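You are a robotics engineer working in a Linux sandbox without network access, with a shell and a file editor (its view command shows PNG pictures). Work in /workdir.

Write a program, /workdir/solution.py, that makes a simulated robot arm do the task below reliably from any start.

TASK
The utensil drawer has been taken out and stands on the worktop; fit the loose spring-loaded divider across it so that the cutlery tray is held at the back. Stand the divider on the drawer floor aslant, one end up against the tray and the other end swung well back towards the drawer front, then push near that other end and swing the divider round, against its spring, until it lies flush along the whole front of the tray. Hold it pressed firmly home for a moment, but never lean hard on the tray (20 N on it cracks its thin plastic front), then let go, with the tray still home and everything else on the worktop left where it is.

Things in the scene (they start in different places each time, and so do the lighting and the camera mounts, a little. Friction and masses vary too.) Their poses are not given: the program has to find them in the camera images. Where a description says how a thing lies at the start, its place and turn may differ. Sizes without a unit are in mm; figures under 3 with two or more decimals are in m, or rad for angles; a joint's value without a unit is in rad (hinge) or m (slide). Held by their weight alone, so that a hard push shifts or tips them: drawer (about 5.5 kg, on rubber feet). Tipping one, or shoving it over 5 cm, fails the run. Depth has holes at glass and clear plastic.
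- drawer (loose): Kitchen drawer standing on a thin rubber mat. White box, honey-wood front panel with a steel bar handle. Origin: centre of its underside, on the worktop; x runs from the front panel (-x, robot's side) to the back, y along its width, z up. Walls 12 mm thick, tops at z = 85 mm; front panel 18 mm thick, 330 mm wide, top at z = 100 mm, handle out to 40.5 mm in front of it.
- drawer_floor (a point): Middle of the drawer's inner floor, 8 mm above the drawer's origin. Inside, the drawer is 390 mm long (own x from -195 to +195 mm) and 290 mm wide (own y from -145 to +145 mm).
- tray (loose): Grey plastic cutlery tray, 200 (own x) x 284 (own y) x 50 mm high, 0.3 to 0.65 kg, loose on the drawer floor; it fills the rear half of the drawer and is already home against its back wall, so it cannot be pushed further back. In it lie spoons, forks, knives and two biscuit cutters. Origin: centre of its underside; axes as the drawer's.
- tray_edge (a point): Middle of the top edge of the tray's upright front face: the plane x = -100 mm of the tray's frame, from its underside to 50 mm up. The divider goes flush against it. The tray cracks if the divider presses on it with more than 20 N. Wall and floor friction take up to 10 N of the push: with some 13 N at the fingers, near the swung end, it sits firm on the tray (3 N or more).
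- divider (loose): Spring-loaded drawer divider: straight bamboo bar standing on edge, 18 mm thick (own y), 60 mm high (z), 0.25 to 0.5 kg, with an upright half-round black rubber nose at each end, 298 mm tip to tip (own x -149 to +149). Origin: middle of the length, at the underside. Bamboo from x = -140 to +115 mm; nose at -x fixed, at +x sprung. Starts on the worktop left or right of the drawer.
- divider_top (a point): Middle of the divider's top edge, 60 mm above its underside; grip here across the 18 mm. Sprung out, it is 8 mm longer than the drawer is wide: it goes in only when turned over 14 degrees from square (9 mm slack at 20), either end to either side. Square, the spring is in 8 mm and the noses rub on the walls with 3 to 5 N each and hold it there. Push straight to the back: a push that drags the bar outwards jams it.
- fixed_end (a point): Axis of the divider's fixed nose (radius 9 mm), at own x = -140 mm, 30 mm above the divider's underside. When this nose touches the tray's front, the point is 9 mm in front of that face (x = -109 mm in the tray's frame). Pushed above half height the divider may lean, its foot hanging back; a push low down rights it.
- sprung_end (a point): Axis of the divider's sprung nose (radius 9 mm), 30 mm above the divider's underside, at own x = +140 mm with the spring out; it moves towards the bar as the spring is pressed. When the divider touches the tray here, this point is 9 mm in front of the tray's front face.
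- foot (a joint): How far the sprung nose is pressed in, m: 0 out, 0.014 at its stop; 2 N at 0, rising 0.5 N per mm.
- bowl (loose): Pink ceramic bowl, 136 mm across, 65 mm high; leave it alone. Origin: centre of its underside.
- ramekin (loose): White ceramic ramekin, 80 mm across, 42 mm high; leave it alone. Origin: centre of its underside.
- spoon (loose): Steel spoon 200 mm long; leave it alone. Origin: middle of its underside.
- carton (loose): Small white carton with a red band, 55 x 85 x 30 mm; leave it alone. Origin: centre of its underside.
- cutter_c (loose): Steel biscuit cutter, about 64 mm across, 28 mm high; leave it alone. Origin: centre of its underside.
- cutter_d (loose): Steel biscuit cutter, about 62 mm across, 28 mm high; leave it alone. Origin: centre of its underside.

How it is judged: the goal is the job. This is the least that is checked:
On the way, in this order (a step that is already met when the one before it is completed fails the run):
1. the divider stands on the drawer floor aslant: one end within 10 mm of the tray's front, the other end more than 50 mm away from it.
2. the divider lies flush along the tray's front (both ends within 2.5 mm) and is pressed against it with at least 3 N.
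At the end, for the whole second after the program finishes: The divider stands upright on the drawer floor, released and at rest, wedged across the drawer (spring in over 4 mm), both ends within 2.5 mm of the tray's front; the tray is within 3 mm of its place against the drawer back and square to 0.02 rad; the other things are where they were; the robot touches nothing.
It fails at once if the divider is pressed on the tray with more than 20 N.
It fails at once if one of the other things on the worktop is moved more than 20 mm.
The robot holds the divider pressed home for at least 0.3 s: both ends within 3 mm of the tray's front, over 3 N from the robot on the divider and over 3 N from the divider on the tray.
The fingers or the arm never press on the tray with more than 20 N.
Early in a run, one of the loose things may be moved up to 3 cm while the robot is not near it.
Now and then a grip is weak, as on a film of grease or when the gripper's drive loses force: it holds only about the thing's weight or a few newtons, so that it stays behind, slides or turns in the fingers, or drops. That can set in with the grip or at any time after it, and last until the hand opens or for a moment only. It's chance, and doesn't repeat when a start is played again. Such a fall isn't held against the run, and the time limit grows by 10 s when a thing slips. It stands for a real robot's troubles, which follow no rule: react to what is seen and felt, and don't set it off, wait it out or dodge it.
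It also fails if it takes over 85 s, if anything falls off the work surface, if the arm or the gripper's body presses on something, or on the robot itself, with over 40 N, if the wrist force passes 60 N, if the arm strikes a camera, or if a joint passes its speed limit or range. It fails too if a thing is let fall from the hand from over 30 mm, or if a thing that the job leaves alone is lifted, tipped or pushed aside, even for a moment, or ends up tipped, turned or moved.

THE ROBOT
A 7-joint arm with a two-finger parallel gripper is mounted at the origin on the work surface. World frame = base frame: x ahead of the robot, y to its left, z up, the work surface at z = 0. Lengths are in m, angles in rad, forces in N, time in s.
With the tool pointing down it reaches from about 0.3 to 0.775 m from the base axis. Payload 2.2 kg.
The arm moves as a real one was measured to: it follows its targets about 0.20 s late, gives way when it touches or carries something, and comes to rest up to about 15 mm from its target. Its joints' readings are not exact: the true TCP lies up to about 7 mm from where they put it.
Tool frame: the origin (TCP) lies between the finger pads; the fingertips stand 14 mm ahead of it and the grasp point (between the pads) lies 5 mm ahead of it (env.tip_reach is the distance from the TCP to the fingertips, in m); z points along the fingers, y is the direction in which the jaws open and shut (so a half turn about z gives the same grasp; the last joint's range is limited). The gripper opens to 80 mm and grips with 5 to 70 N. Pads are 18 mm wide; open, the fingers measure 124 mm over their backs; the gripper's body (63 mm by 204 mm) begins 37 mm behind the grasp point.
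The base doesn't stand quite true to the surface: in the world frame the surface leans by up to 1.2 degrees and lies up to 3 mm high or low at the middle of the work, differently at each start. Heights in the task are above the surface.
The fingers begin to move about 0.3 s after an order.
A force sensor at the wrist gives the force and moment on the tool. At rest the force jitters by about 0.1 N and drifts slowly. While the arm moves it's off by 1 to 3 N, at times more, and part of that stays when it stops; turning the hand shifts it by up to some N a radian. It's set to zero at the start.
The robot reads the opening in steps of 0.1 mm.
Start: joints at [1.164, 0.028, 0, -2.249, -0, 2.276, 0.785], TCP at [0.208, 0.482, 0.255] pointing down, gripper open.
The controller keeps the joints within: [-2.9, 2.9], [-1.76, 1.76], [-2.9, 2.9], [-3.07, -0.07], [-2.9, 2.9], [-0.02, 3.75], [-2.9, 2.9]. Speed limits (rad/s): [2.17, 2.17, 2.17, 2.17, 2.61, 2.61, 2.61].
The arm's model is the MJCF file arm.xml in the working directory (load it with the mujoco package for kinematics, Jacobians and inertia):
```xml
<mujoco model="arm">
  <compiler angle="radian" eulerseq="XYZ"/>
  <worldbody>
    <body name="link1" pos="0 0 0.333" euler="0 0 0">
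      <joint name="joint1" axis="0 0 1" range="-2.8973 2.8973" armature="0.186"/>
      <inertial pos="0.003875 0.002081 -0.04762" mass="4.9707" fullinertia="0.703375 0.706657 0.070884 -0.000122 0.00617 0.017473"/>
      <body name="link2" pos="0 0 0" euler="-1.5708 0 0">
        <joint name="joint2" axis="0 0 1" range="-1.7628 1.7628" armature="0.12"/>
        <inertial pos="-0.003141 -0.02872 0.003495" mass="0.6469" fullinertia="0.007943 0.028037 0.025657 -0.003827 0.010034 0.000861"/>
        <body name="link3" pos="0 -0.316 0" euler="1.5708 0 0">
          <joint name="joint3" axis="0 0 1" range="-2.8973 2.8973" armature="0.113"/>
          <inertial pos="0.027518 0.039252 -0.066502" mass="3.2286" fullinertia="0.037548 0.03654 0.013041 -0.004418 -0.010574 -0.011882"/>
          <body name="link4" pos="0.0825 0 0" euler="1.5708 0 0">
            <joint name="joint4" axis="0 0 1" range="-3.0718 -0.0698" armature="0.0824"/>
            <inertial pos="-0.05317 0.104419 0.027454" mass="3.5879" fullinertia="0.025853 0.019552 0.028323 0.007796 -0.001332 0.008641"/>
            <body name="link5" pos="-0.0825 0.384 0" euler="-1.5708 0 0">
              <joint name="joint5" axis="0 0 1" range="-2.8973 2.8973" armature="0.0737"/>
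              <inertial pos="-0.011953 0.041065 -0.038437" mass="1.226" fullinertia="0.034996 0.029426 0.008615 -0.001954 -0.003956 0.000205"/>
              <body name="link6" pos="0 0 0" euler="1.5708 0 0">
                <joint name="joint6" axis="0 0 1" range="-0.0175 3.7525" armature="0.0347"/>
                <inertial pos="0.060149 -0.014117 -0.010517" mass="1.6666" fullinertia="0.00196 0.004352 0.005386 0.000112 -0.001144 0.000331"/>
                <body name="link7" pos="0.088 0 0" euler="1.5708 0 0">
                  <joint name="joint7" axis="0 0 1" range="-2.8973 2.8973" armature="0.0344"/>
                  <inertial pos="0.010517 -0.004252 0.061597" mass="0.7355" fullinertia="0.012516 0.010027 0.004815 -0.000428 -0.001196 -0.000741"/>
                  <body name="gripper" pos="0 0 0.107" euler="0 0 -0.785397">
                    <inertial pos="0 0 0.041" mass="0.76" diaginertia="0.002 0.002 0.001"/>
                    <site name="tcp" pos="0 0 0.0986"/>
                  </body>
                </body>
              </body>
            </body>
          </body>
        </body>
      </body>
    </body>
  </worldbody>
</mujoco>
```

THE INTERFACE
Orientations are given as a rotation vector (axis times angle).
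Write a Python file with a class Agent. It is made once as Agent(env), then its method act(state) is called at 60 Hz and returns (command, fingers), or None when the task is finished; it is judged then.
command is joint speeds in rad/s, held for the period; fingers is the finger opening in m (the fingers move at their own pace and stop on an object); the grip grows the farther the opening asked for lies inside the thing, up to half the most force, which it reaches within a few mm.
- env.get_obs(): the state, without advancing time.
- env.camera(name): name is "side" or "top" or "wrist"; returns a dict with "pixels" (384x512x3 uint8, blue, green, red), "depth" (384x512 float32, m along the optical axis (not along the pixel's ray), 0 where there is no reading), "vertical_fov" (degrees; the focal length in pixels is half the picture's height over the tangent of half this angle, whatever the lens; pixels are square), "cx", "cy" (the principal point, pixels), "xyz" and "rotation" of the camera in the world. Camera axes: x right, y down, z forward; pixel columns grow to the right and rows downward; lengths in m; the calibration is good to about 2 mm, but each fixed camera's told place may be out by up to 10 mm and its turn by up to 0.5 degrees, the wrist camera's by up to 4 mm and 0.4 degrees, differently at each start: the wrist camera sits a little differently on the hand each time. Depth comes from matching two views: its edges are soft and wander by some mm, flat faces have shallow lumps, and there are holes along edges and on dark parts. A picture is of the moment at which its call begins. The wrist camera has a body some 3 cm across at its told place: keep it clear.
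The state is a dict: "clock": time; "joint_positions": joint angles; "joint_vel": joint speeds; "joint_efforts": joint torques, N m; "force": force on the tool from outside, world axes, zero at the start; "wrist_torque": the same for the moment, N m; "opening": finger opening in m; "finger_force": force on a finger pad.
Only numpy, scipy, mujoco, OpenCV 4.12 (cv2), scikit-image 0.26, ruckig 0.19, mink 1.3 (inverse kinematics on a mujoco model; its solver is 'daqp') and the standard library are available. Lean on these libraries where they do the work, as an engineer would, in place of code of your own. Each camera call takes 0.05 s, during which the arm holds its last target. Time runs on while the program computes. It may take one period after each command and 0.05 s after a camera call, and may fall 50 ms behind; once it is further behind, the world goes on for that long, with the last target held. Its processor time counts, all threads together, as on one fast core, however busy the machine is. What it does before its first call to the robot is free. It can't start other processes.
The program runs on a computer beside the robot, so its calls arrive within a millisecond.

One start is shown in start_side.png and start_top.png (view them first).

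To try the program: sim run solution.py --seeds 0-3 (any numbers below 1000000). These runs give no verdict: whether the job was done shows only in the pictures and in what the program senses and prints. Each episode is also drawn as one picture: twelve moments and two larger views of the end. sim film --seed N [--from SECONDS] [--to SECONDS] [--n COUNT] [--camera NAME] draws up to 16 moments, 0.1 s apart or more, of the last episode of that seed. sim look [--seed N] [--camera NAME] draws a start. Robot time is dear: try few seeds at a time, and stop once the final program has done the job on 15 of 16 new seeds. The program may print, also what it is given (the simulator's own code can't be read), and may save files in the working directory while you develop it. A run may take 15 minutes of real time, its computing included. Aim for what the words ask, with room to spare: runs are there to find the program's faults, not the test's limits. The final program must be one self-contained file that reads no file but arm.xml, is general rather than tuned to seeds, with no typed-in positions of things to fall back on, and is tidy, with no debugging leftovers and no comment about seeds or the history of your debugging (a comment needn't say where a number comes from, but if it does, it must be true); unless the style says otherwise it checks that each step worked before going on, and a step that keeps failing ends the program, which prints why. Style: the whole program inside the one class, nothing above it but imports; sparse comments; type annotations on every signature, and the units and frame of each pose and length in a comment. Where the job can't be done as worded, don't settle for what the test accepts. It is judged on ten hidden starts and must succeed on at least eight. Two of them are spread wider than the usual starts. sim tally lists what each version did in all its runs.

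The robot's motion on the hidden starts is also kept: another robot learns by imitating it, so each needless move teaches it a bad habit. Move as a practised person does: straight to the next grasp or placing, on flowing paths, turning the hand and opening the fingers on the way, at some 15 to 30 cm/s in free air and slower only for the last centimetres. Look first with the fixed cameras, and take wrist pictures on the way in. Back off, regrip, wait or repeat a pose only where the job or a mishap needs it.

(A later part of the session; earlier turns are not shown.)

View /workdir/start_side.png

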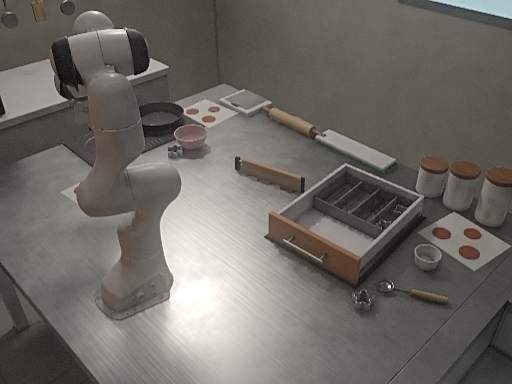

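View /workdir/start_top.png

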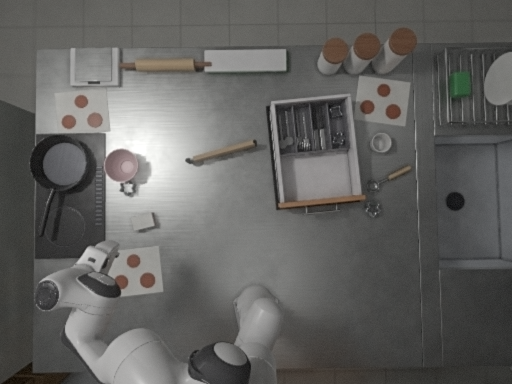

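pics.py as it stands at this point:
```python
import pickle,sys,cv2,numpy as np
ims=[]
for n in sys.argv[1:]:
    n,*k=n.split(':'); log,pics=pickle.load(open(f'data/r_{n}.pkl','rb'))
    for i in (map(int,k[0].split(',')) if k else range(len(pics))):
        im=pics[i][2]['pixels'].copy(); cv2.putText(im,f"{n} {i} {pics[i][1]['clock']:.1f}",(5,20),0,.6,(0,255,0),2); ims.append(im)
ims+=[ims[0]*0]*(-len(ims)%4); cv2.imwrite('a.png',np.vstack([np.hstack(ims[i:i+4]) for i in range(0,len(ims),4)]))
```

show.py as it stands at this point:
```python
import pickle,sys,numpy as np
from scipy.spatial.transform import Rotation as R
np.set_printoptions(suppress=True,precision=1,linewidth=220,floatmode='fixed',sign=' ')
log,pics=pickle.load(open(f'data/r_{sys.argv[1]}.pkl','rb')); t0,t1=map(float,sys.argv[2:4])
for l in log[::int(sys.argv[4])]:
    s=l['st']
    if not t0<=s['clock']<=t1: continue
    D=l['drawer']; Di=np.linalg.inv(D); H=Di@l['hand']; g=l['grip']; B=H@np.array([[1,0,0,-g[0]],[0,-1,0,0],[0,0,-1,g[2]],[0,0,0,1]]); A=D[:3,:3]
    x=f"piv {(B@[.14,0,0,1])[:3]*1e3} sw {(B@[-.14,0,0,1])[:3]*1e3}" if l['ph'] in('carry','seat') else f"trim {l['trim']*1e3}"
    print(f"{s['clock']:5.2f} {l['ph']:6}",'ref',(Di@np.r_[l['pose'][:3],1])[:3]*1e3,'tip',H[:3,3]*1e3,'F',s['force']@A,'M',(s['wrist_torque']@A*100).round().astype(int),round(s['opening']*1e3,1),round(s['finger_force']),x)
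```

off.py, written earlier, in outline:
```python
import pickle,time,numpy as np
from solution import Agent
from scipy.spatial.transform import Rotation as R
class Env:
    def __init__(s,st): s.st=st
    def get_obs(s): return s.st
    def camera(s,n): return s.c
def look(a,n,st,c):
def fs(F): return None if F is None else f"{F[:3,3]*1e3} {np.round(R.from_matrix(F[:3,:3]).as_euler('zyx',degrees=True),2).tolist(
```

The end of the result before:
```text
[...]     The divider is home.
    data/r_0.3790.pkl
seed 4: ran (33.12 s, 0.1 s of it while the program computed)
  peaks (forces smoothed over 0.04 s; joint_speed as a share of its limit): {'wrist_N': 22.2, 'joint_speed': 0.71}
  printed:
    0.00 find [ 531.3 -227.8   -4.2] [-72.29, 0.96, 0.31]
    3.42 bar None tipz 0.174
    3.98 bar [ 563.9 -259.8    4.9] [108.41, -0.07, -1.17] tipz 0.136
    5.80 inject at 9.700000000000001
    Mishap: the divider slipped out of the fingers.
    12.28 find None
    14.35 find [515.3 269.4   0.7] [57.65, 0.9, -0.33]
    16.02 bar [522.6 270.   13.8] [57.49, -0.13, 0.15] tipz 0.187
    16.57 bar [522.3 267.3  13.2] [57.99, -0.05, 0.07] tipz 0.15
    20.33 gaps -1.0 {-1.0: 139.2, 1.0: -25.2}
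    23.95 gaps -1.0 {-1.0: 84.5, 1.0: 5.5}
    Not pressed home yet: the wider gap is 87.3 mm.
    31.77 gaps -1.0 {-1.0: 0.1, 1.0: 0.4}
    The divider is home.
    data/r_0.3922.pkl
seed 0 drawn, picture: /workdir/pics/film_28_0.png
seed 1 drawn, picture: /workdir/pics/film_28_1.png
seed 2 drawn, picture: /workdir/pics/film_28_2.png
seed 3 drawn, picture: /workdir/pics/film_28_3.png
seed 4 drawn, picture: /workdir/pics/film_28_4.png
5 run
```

```bash
cd /workdir; python pics.py 0.3988:6 0.3961:-2,-1 0.3865:-2,-1 0.3790:-5,-3,-2 0.3922:-8,-7,-6,-5,-4,-3,-2,-1; python show.py 0.3922 16.5 23.5 12; echo;  python show.py 0.3790 12 15.5 12
```

View /workdir/a.png

```text
16.55 pick   ref [-102.6  -79.8  131.2] tip [-107.9  -77.3  155.3] F [ 0.9 -2.1  0.4] M [-1 -9  0] 80.0 0 trim [  2.1  -0.4   2.9  -5.9 -13.3  10.2]
16.80 pick   ref [-98.0 -71.7 120.8] tip [-102.0  -79.4  130.3] F [ 0.1 -0.3  0.3] M [-3 -3 -1] 80.0 0 trim [  1.7  -0.4   3.7  -3.0 -10.6   8.9]
17.00 pick   ref [-81.2 -37.4  97.6] tip [-97.4 -69.0 121.0] F [-0.4 -1.1  1.2] M [-12   5   1] 75.3 0 trim [ 2.2  0.1  2.7  0.1 -9.7  5.3]
17.20 pick   ref [-66.9  -8.5  65.9] tip [-81.1 -36.8  93.9] F [ 0.7  1.1  1.7] M [ 4 -2  0] 56.0 0 trim [  3.5   0.5   2.9   4.4 -11.6   1.1]
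17.40 pick   ref [-64.9  -4.8  48.4] tip [-66.6 -12.6  65.8] F [ 0.9  0.2 -0.7] M [ 7 -7  1] 44.3 0 trim [  3.3   1.4   5.5   5.6 -11.2   0.4]
17.60 pick   ref [-64.9  -4.8  45.1] tip [-64.2  -5.8  54.7] F [ 0.5  0.1  0.1] M [ 1 -2  0] 44.0 0 trim [ 2.0  2.6  3.2  4.4 -7.3 -0.6]
17.85 pick   ref [-64.1  -4.5  45.1] tip [-65.6  -5.3  44.2] F [-0.1  0.0 -0.1] M [-1  0 -1] 40.6 0 trim [ 2.0  2.6  0.1  4.1 -5.6 -5.2]
18.05 pick   ref [-64.1  -4.5  45.1] tip [-64.9  -4.8  43.7] F [ 0.2 -0.2  0.4] M [-2 -1 -1] 21.6 0 trim [  3.8   3.2   2.3   6.2  -9.1 -10.1]
18.25 seat   ref [-64.1  -4.5  45.1] tip [-63.9  -4.1  44.4] F [ 0.1 -0.1 -3.2] M [-3  0  1] 17.9 35 piv [ -5.4 122.8  18.6] sw [-122.0 -131.7   15.6]
18.45 seat   ref [-62.8  -4.0  44.5] tip [-63.9  -4.1  44.4] F [-0.1  0.0 -2.8] M [-2 -2  1] 17.9 35 piv [ -5.4 122.8  18.5] sw [-122.1 -131.7   15.5]
18.65 seat   ref [-58.9  -2.6  42.6] tip [-61.8  -3.6  44.3] F [-0.7 -0.3 -0.8] M [-9 12 -2] 17.9 35 piv [ -4.1 123.7  18.5] sw [-119.2 -131.6   15.4]
18.85 seat   ref [-54.0  -0.8  40.2] tip [-57.4  -2.0  44.2] F [-0.4 -0.2  0.6] M [-9  7 -5] 17.9 35 piv [ -6.4 128.0  18.1] sw [-108.3 -132.8   15.6]
19.05 seat   ref [-50.9   0.3  38.7] tip [-53.0  -0.4  44.1] F [-0.6 -0.8  4.1] M [-13   8  -7] 17.9 35 piv [ -9.2 132.2  17.7] sw [ -96.7 -133.7   15.9]
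19.25 seat   ref [-50.3   0.5  38.3] tip [-50.1   0.9  44.0] F [-1.2 -1.0  7.7] M [-19  17 -10] 17.9 35 piv [-10.9 134.9  17.4] sw [ -89.2 -133.9   16.0]
19.45 seat   ref [-50.3   0.5  36.0] tip [-49.4   1.2  43.9] F [-1.4 -1.3 11.8] M [-28  17 -17] 17.9 35 piv [-11.5 135.6  17.2] sw [ -87.4 -134.0   15.8]
19.65 seat   ref [-50.3   0.5  35.2] tip [-49.3   1.3  43.9] F [-1.9 -2.0 13.1] M [-44  31 -12] 17.9 35 piv [-11.4 135.6  17.2] sw [ -87.3 -133.9   15.8]
19.85 seat   ref [-50.3   0.5  35.2] tip [-49.8   1.1  42.9] F [ 0.4 -0.2  1.2] M [  6 -11   1] 20.0 0 piv [-11.9 135.4  16.1] sw [ -87.8 -134.1   15.0]
20.05 seat   ref [-50.3   0.5  43.1] tip [-53.7  -1.9  30.0] F [ 0.5 -0.1  0.8] M [ 9  0 -6] 38.4 0 piv [-16.2 132.1   1.6] sw [ -92.1 -137.4    3.8]
20.25 seat   ref [-50.3   0.5  71.1] tip [-49.7   0.8  40.0] F [ 0.4  0.4 -0.4] M [ 1 -5  1] 43.9 0 piv [-13.0 135.5  13.1] sw [ -86.5 -134.7   12.2]
20.50 swing_home ref [-51.0  -0.0  84.9] tip [-48.1   1.9  75.7] F [-0.3 -0.6  2.0] M [ 1 -5  0] 44.0 0 trim [ 0.5  1.5 -1.6 -0.8  0.1  9.3]
20.70 swing_home ref [-60.1  -7.3  85.0] tip [-53.0  -0.1  80.8] F [ 0.4 -0.2 -0.0] M [ 1 -7  2] 43.6 0 trim [-0.3  0.6 -1.3 -1.2 -0.5  5.1]
20.90 swing_home ref [-81.9 -24.7  85.0] tip [-62.5  -6.4  81.7] F [ 0.3 -0.2 -0.4] M [10 -4  1] 26.7 0 trim [ 1.2 -0.8  2.7  1.3 -2.4 -1.3]
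21.10 swing_home ref [-108.9  -46.2   85.0] tip [-81.6 -24.6  87.9] F [-0.5  0.4  0.9] M [ 16   3   1] 6.7 0 trim [ 0.2 -2.9  2.3  0.9  0.6 -4.8]
21.30 swing_home ref [-135.5  -67.5   85.0] tip [-108.7  -47.5   84.7] F [ 0.5  0.6  0.7] M [23 12 -1] 0.4 0 trim [-0.3 -2.2  0.4  0.9  1.6 -4.5]
21.50 swing_home ref [-154.7  -82.8   85.0] tip [-131.0  -63.8   86.8] F [-1.4  1.5  2.5] M [53 17 -2] 0.4 0 trim [-0.4 -2.2  1.3 -0.5  2.5 -4.3]
21.70 swing_home ref [-161.0  -87.8   83.1] tip [-149.0  -79.0   92.5] F [ 0.6  1.4  9.7] M [105  13 -12] 0.4 0 trim [-4.7 -4.3 -4.0 -9.0 12.8 -1.7]
21.90 swing_home ref [-153.4  -82.3   95.7] tip [-154.7  -82.9   93.9] F [  0.8   1.7  18.2] M [125  17  -3] 0.4 0 trim [ -9.9  -7.0 -13.2 -23.7  29.1   2.4]
22.10 swing_home ref [-152.6  -81.7   97.2] tip [-156.8  -84.7   95.3] F [  1.8   2.1  13.0] M [110  -2  -8] 0.4 0 trim [-11.7  -8.1 -20.0 -31.6  38.0   4.2]
22.30 swing_home ref [-152.6  -81.7   97.2] tip [-155.9  -84.3   95.6] F [-0.9  0.3 10.5] M [ 72  53   3] 0.4 0 trim [ -8.4  -6.3 -19.7 -29.5  34.7   4.9]
22.50 swing_home ref [-152.6  -81.7   97.3] tip [-155.8  -84.2   95.6] F [-1.8  0.1 10.2] M [ 63  70   5] 0.4 0 trim [ -4.9  -4.2 -18.3 -26.5  30.1   1.4]
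22.70 swing_home ref [-152.6  -81.7  102.4] tip [-155.5  -84.0   95.8] F [-1.6  0.6  5.8] M [ 63  58   5] 0.4 0 trim [ -1.5  -2.2 -16.8 -23.7  25.7  -2.1]
22.90 swing_home ref [-152.3  -81.6  122.1] tip [-155.9  -84.5   96.7] F [ 0.1  0.3 -0.7] M [49 25 -1] 0.4 0 trim [  2.0  -0.1 -12.8 -18.5  18.2  -1.5]
23.10 swing_home ref [-143.7  -76.4  152.6] tip [-151.0  -82.0  114.9] F [-0.9  0.6 -1.6] M [ 48  29   1] 0.4 0 trim [  3.9   1.5  -2.8 -12.5   5.4   1.9]
23.30 swing_home ref [-122.4  -63.5  181.5] tip [-137.8  -74.0  155.5] F [ 0.0  1.9  0.8] M [ 37  23   3] 0.4 0 trim [ 0.8  1.4 -0.2 -8.2  1.3  3.5]
23.50 swing_home ref [-104.3  -52.6  197.3] tip [-123.8  -65.1  178.1] F [-0.4  0.0  0.3] M [20 26 -1] 0.4 0 trim [-0.3  2.5 -1.5 -3.3 -0.9  3.2]

12.11 pick   ref [-86.4   8.1  65.7] tip [-96.4 -13.3  84.4] F [ 0.7  0.6  0.4] M [ 6 -5  1] 51.0 0 trim [ 0.2 -2.7  1.3 -1.3 -5.0 -2.6]
12.31 pick   ref [-85.9   9.3  57.4] tip [-88.7   3.5  65.5] F [-0.3  0.7 -0.4] M [ 2  2  0] 44.1 0 trim [ 1.0 -2.9  3.4 -3.5 -5.5 -1.3]
12.51 pick   ref [-85.9   9.3  56.5] tip [-85.3   7.2  60.8] F [-0.2 -0.0 -0.1] M [-3  3  0] 44.0 0 trim [ 1.2 -0.1  2.3 -4.4 -4.3  1.4]
12.71 pick   ref [-85.9   9.3  56.5] tip [-85.2  11.0  57.1] F [ 0.1  0.6 -0.4] M [-1  3  0] 39.3 0 trim [ 0.0 -0.9  0.5 -5.6 -3.5 -2.6]
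12.91 pick   ref [-85.9   9.3  56.5] tip [-86.6   8.8  56.5] F [ 0.1  0.1 -0.2] M [-6  5  0] 20.1 0 trim [ 0.3 -1.6  0.7 -7.6 -6.7 -5.7]
13.11 seat   ref [-85.7   9.2  56.5] tip [-86.5   8.7  56.5] F [-0.3 -0.4 -1.3] M [-8 12  0] 17.6 35 piv [-25.6 135.5   6.2] sw [-147.2 -116.7    6.8]
13.31 seat   ref [-81.8   8.1  57.0] tip [-86.5   8.6  56.5] F [-0.9  0.0 -1.0] M [-3 21  1] 17.6 35 piv [-25.6 135.5   6.2] sw [-147.1 -116.8    6.8]
13.51 seat   ref [-71.4   5.1  58.3] tip [-81.6   7.9  56.5] F [-0.7  0.4 -1.3] M [ 3 29 -1] 17.6 35 piv [-22.6 135.6   6.0] sw [-139.9 -118.7    7.0]
13.71 seat   ref [-59.2   1.7  59.9] tip [-70.2   6.5  56.5] F [-0.7 -0.0 -3.0] M [-1 12  0] 17.6 35 piv [-18.8 137.5   6.2] sw [-121.0 -123.2    6.8]
13.91 seat   ref [-51.9  -0.4  60.8] tip [-60.9   2.3  56.6] F [-0.9  0.1 -4.6] M [-1 33 20] 17.6 35 piv [-17.9 136.3   6.4] sw [-104.0 -130.1    6.7]
14.11 seat   ref [-50.6  -0.8  60.8] tip [-55.0  -0.2  58.5] F [-3.3  0.6 -5.0] M [-10  67  40] 17.6 35 piv [-17.0 135.3   8.4] sw [ -93.0 -134.1    8.6]
14.31 seat   ref [-50.6  -0.8  57.8] tip [-54.6  -0.3  58.9] F [-3.9  1.2 -4.7] M [  9  94  32] 17.6 35 piv [-17.3 135.4   8.9] sw [ -92.1 -134.4    8.9]
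14.51 seat   ref [-50.6  -0.8  52.1] tip [-54.5  -0.4  58.4] F [-3.7  1.2 -3.0] M [  8  83  38] 17.6 35 piv [-17.2 135.4   8.4] sw [ -92.0 -134.4    8.4]
14.71 seat   ref [-50.6  -0.8  49.8] tip [-54.1  -0.3  56.2] F [-8.4  2.6  7.1] M [  53  191   47] 17.6 35 piv [-16.8 135.4   6.2] sw [ -91.5 -134.4    6.3]
14.91 seat   ref [-50.6  -0.8  49.8] tip [-54.1  -0.3  56.2] F [-8.1  2.6  5.9] M [  49  184   47] 17.6 35 piv [-16.8 135.4   6.2] sw [ -91.5 -134.4    6.3]
15.11 seat   ref [-50.6  -0.8  51.1] tip [-50.1  -2.1  58.2] F [ 0.3  0.1  0.9] M [-6  2 -1] 30.1 0 piv [-12.3 133.4   7.9] sw [ -86.9 -136.4    8.6]
15.31 seat   ref [-50.6  -0.8  66.5] tip [-49.3  -1.9  56.5] F [-0.6 -0.1 -0.2] M [-4  8  0] 43.5 0 piv [-11.3 133.6   6.3] sw [ -86.2 -136.1    6.7]
```

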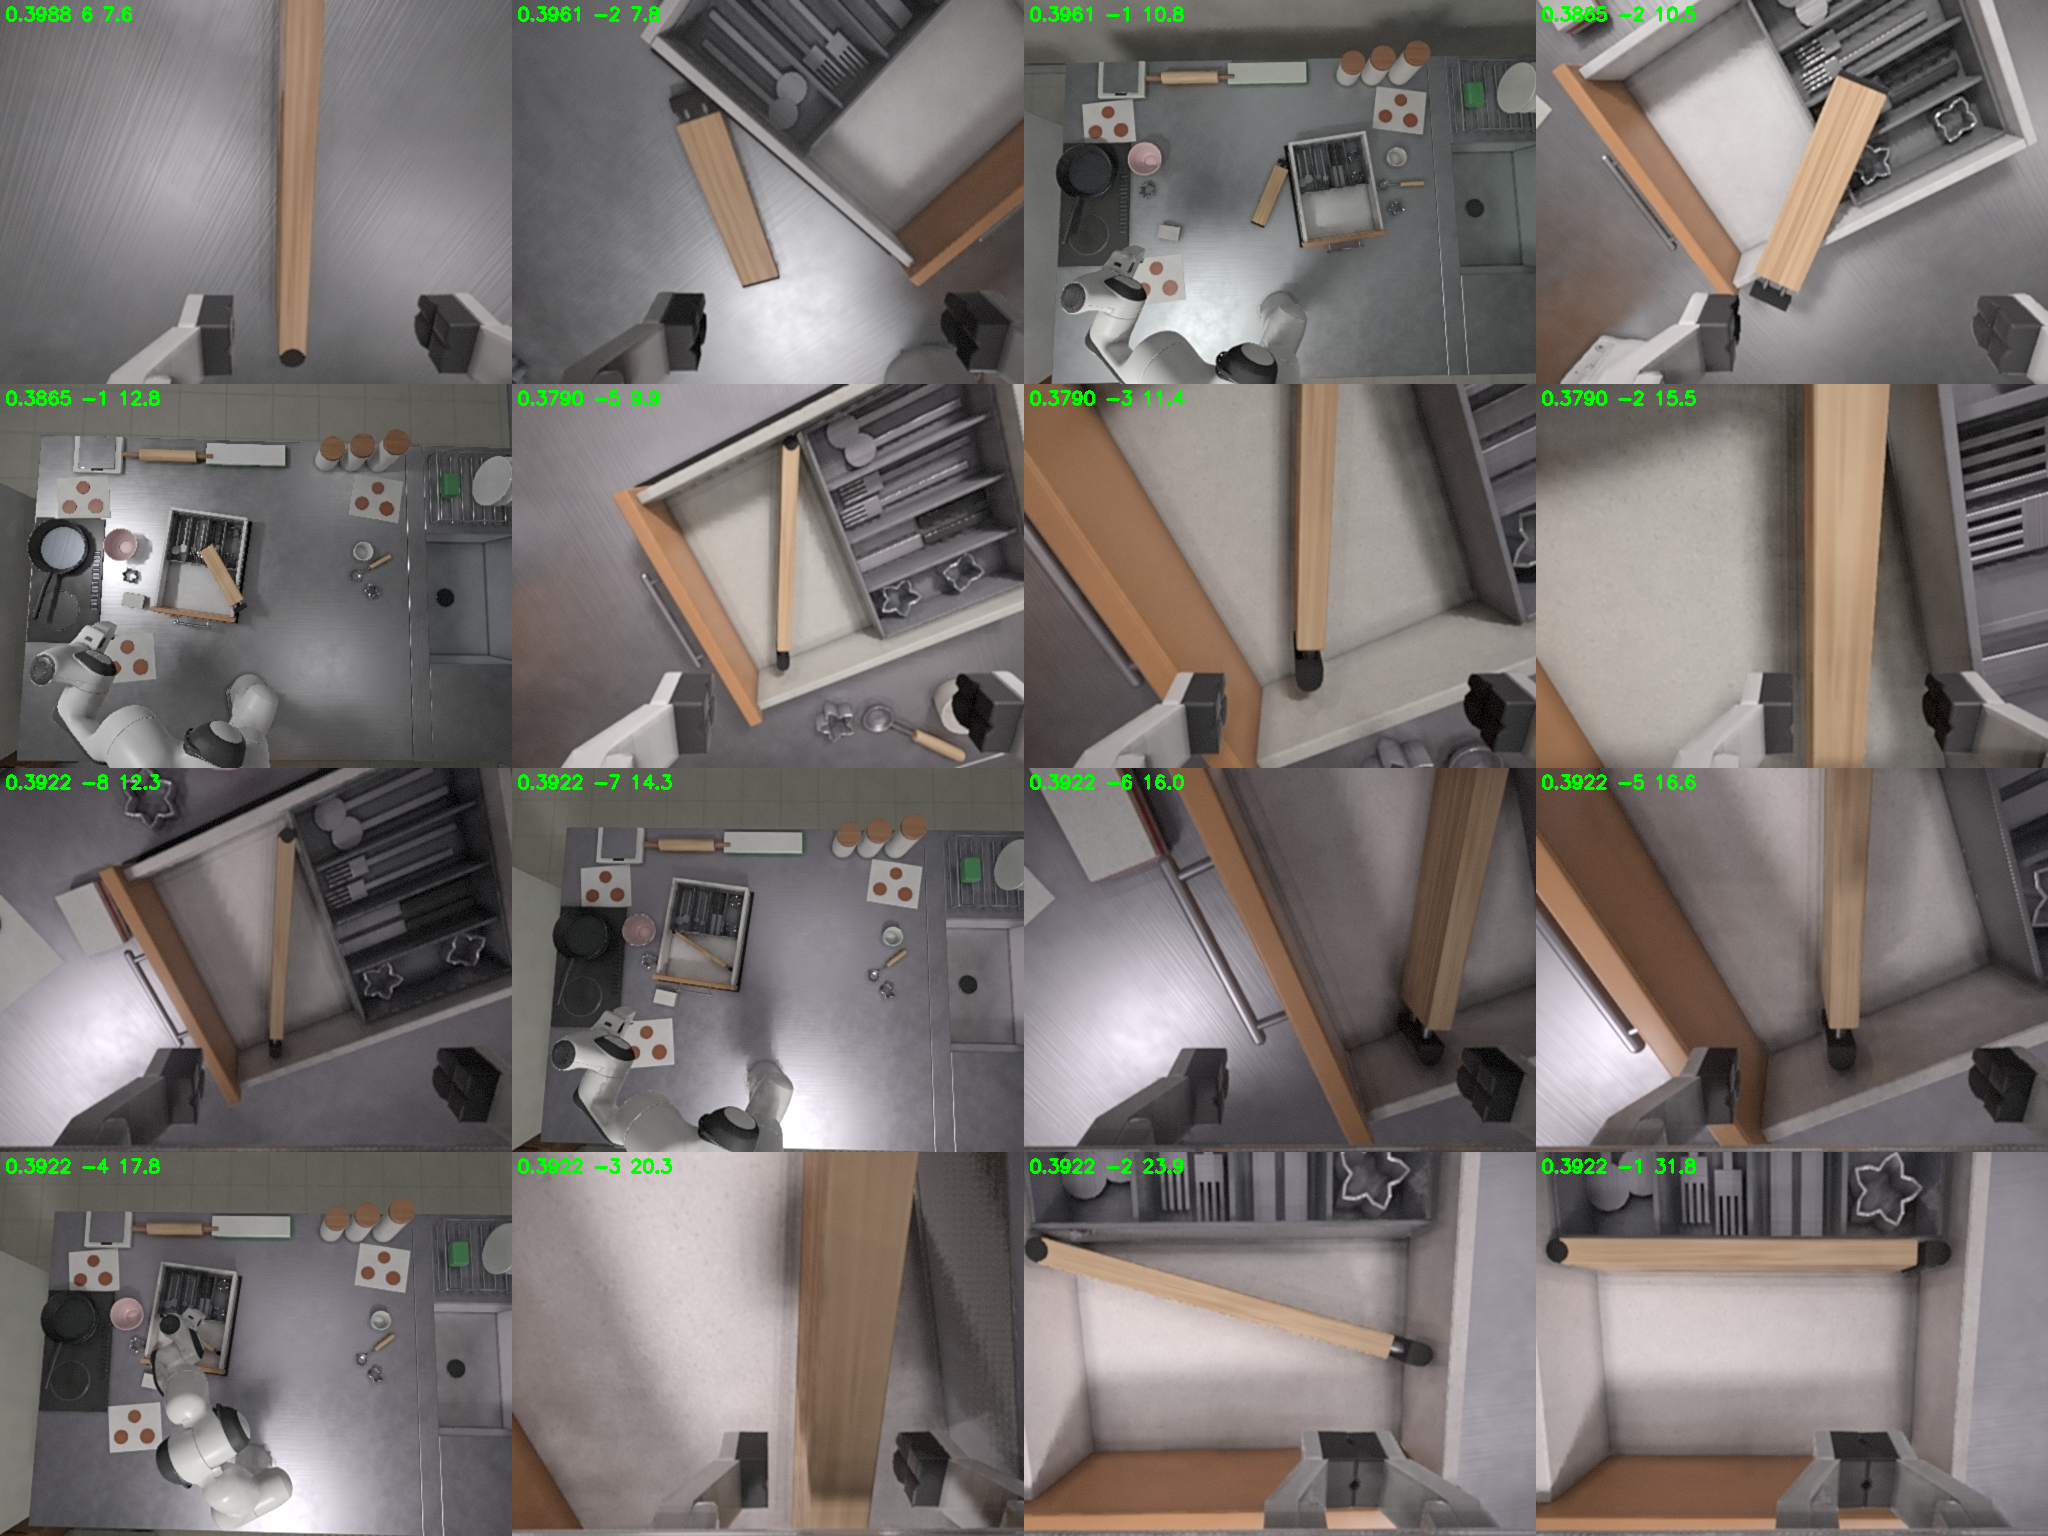

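```bash
cd /workdir; mkdir -p keep; cp data/r_0.3961.pkl data/r_0.3865.pkl data/r_0.3922.pkl data/r_0.3790.pkl keep/; cat > an3.py <<'E'
from off import *
import cv2
def load(f):
    log,pics=pickle.load(open(f,'rb')); a=Agent(Env(log[0]['st'])); a.survey(look(a,*pics[0][:3])); a.calibrate_mount(look(a,*pics[1][:3])); return a,log,pics
if __name__=='__main__':
  a,log,pics=load('keep/r_0.3922.pkl'); o=[]
  for i in(0,-8,-5,-1):
    p=pics[i][2]['pixels']; b,g,r=np.moveaxis(p/a.white,-1,0); o.append(cv2.applyColorMap(np.clip((r-b)/(r+10)*a.wooden(p)/.5*255,0,255).astype('u1'),cv2.COLORMAP_TURBO))
  c=[cv2.resize(load(f'keep/r_{n}.pkl')[2][-2][2]['pixels'][y:y+72,x:x+96],(512,384),interpolation=cv2.INTER_CUBIC) for n,x,y in(('0.3961',135,75),('0.3961',200,235),('0.3865',190,250),('0.3865',280,55))]
  cv2.imwrite('a.png',np.vstack([np.hstack(o),np.hstack(c)]))
  for n in('0.4074','0.4183','0.3604','0.3922','0.3884'):
    a,log,pics=load(f'data/r_{n}.pkl'); v=look(a,*pics[-1][:3]); D=log[-1]['drawer']; s=np.arange(-.032,-.012,.001); c=a.sample(v,D,s,np.linspace(-.02,.02,9),.008)[0].mean(1)/a.white
    print(a.local(D,v.frame[:3,3])*1e3)
    for r in(s*1e3,c.mean(1),100*(c[:,2]-c[:,0])/(c[:,2]+10)): print(' '.join(f'{x:3.0f}' for x in r))
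E
python an3.py
```

View /workdir/a.png

```text
[-48.3 -27.2 300.5]
-32 -31 -30 -29 -28 -27 -26 -25 -24 -23 -22 -21 -20 -19 -18 -17 -16 -15 -14 -13
159 160 160 160 156 152 149 151 151 143 133 133 136 138 138 139 143 149 151 150
 10  10  10  10  10  10  10  11  12  14  16  18  19  21  22  24  26  27  28  29
[-49.5  30.5 301.4]
-32 -31 -30 -29 -28 -27 -26 -25 -24 -23 -22 -21 -20 -19 -18 -17 -16 -15 -14 -13
151 153 155 154 152 146 140 141 145 144 137 135 139 147 151 148 142 138 130 124
 10   9  10  10  10  10  10  10  11  13  15  18  19  19  20  22  25  28  31  33
[-49.4  31.6 303.1]
-32 -31 -30 -29 -28 -27 -26 -25 -24 -23 -22 -21 -20 -19 -18 -17 -16 -15 -14 -13
 96  97  98  98  95  90  82  77  77  80  78  74  76  82  85  86  84  94 118 137
  8   8   8   9   9   9  10  12  14  19  25  33  37  38  40  41  42  40  34  32
[-51.1 -29.4 305.5]
-32 -31 -30 -29 -28 -27 -26 -25 -24 -23 -22 -21 -20 -19 -18 -17 -16 -15 -14 -13
166 167 168 167 164 157 151 150 155 153 140 133 138 142 140 139 141 147 152 154
  9  10  10  10  10  10  10  11  12  15  20  24  25  26  28  29  29  30  30  30
[-53.8 -30.6 303.6]
-32 -31 -30 -29 -28 -27 -26 -25 -24 -23 -22 -21 -20 -19 -18 -17 -16 -15 -14 -13
157 158 159 159 156 148 145 147 148 141 131 133 138 140 141 139 137 135 136 138
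  9   9   9   8   8   9   9   9  11  13  16  19  20  21  22  23  25  27  29  30
```

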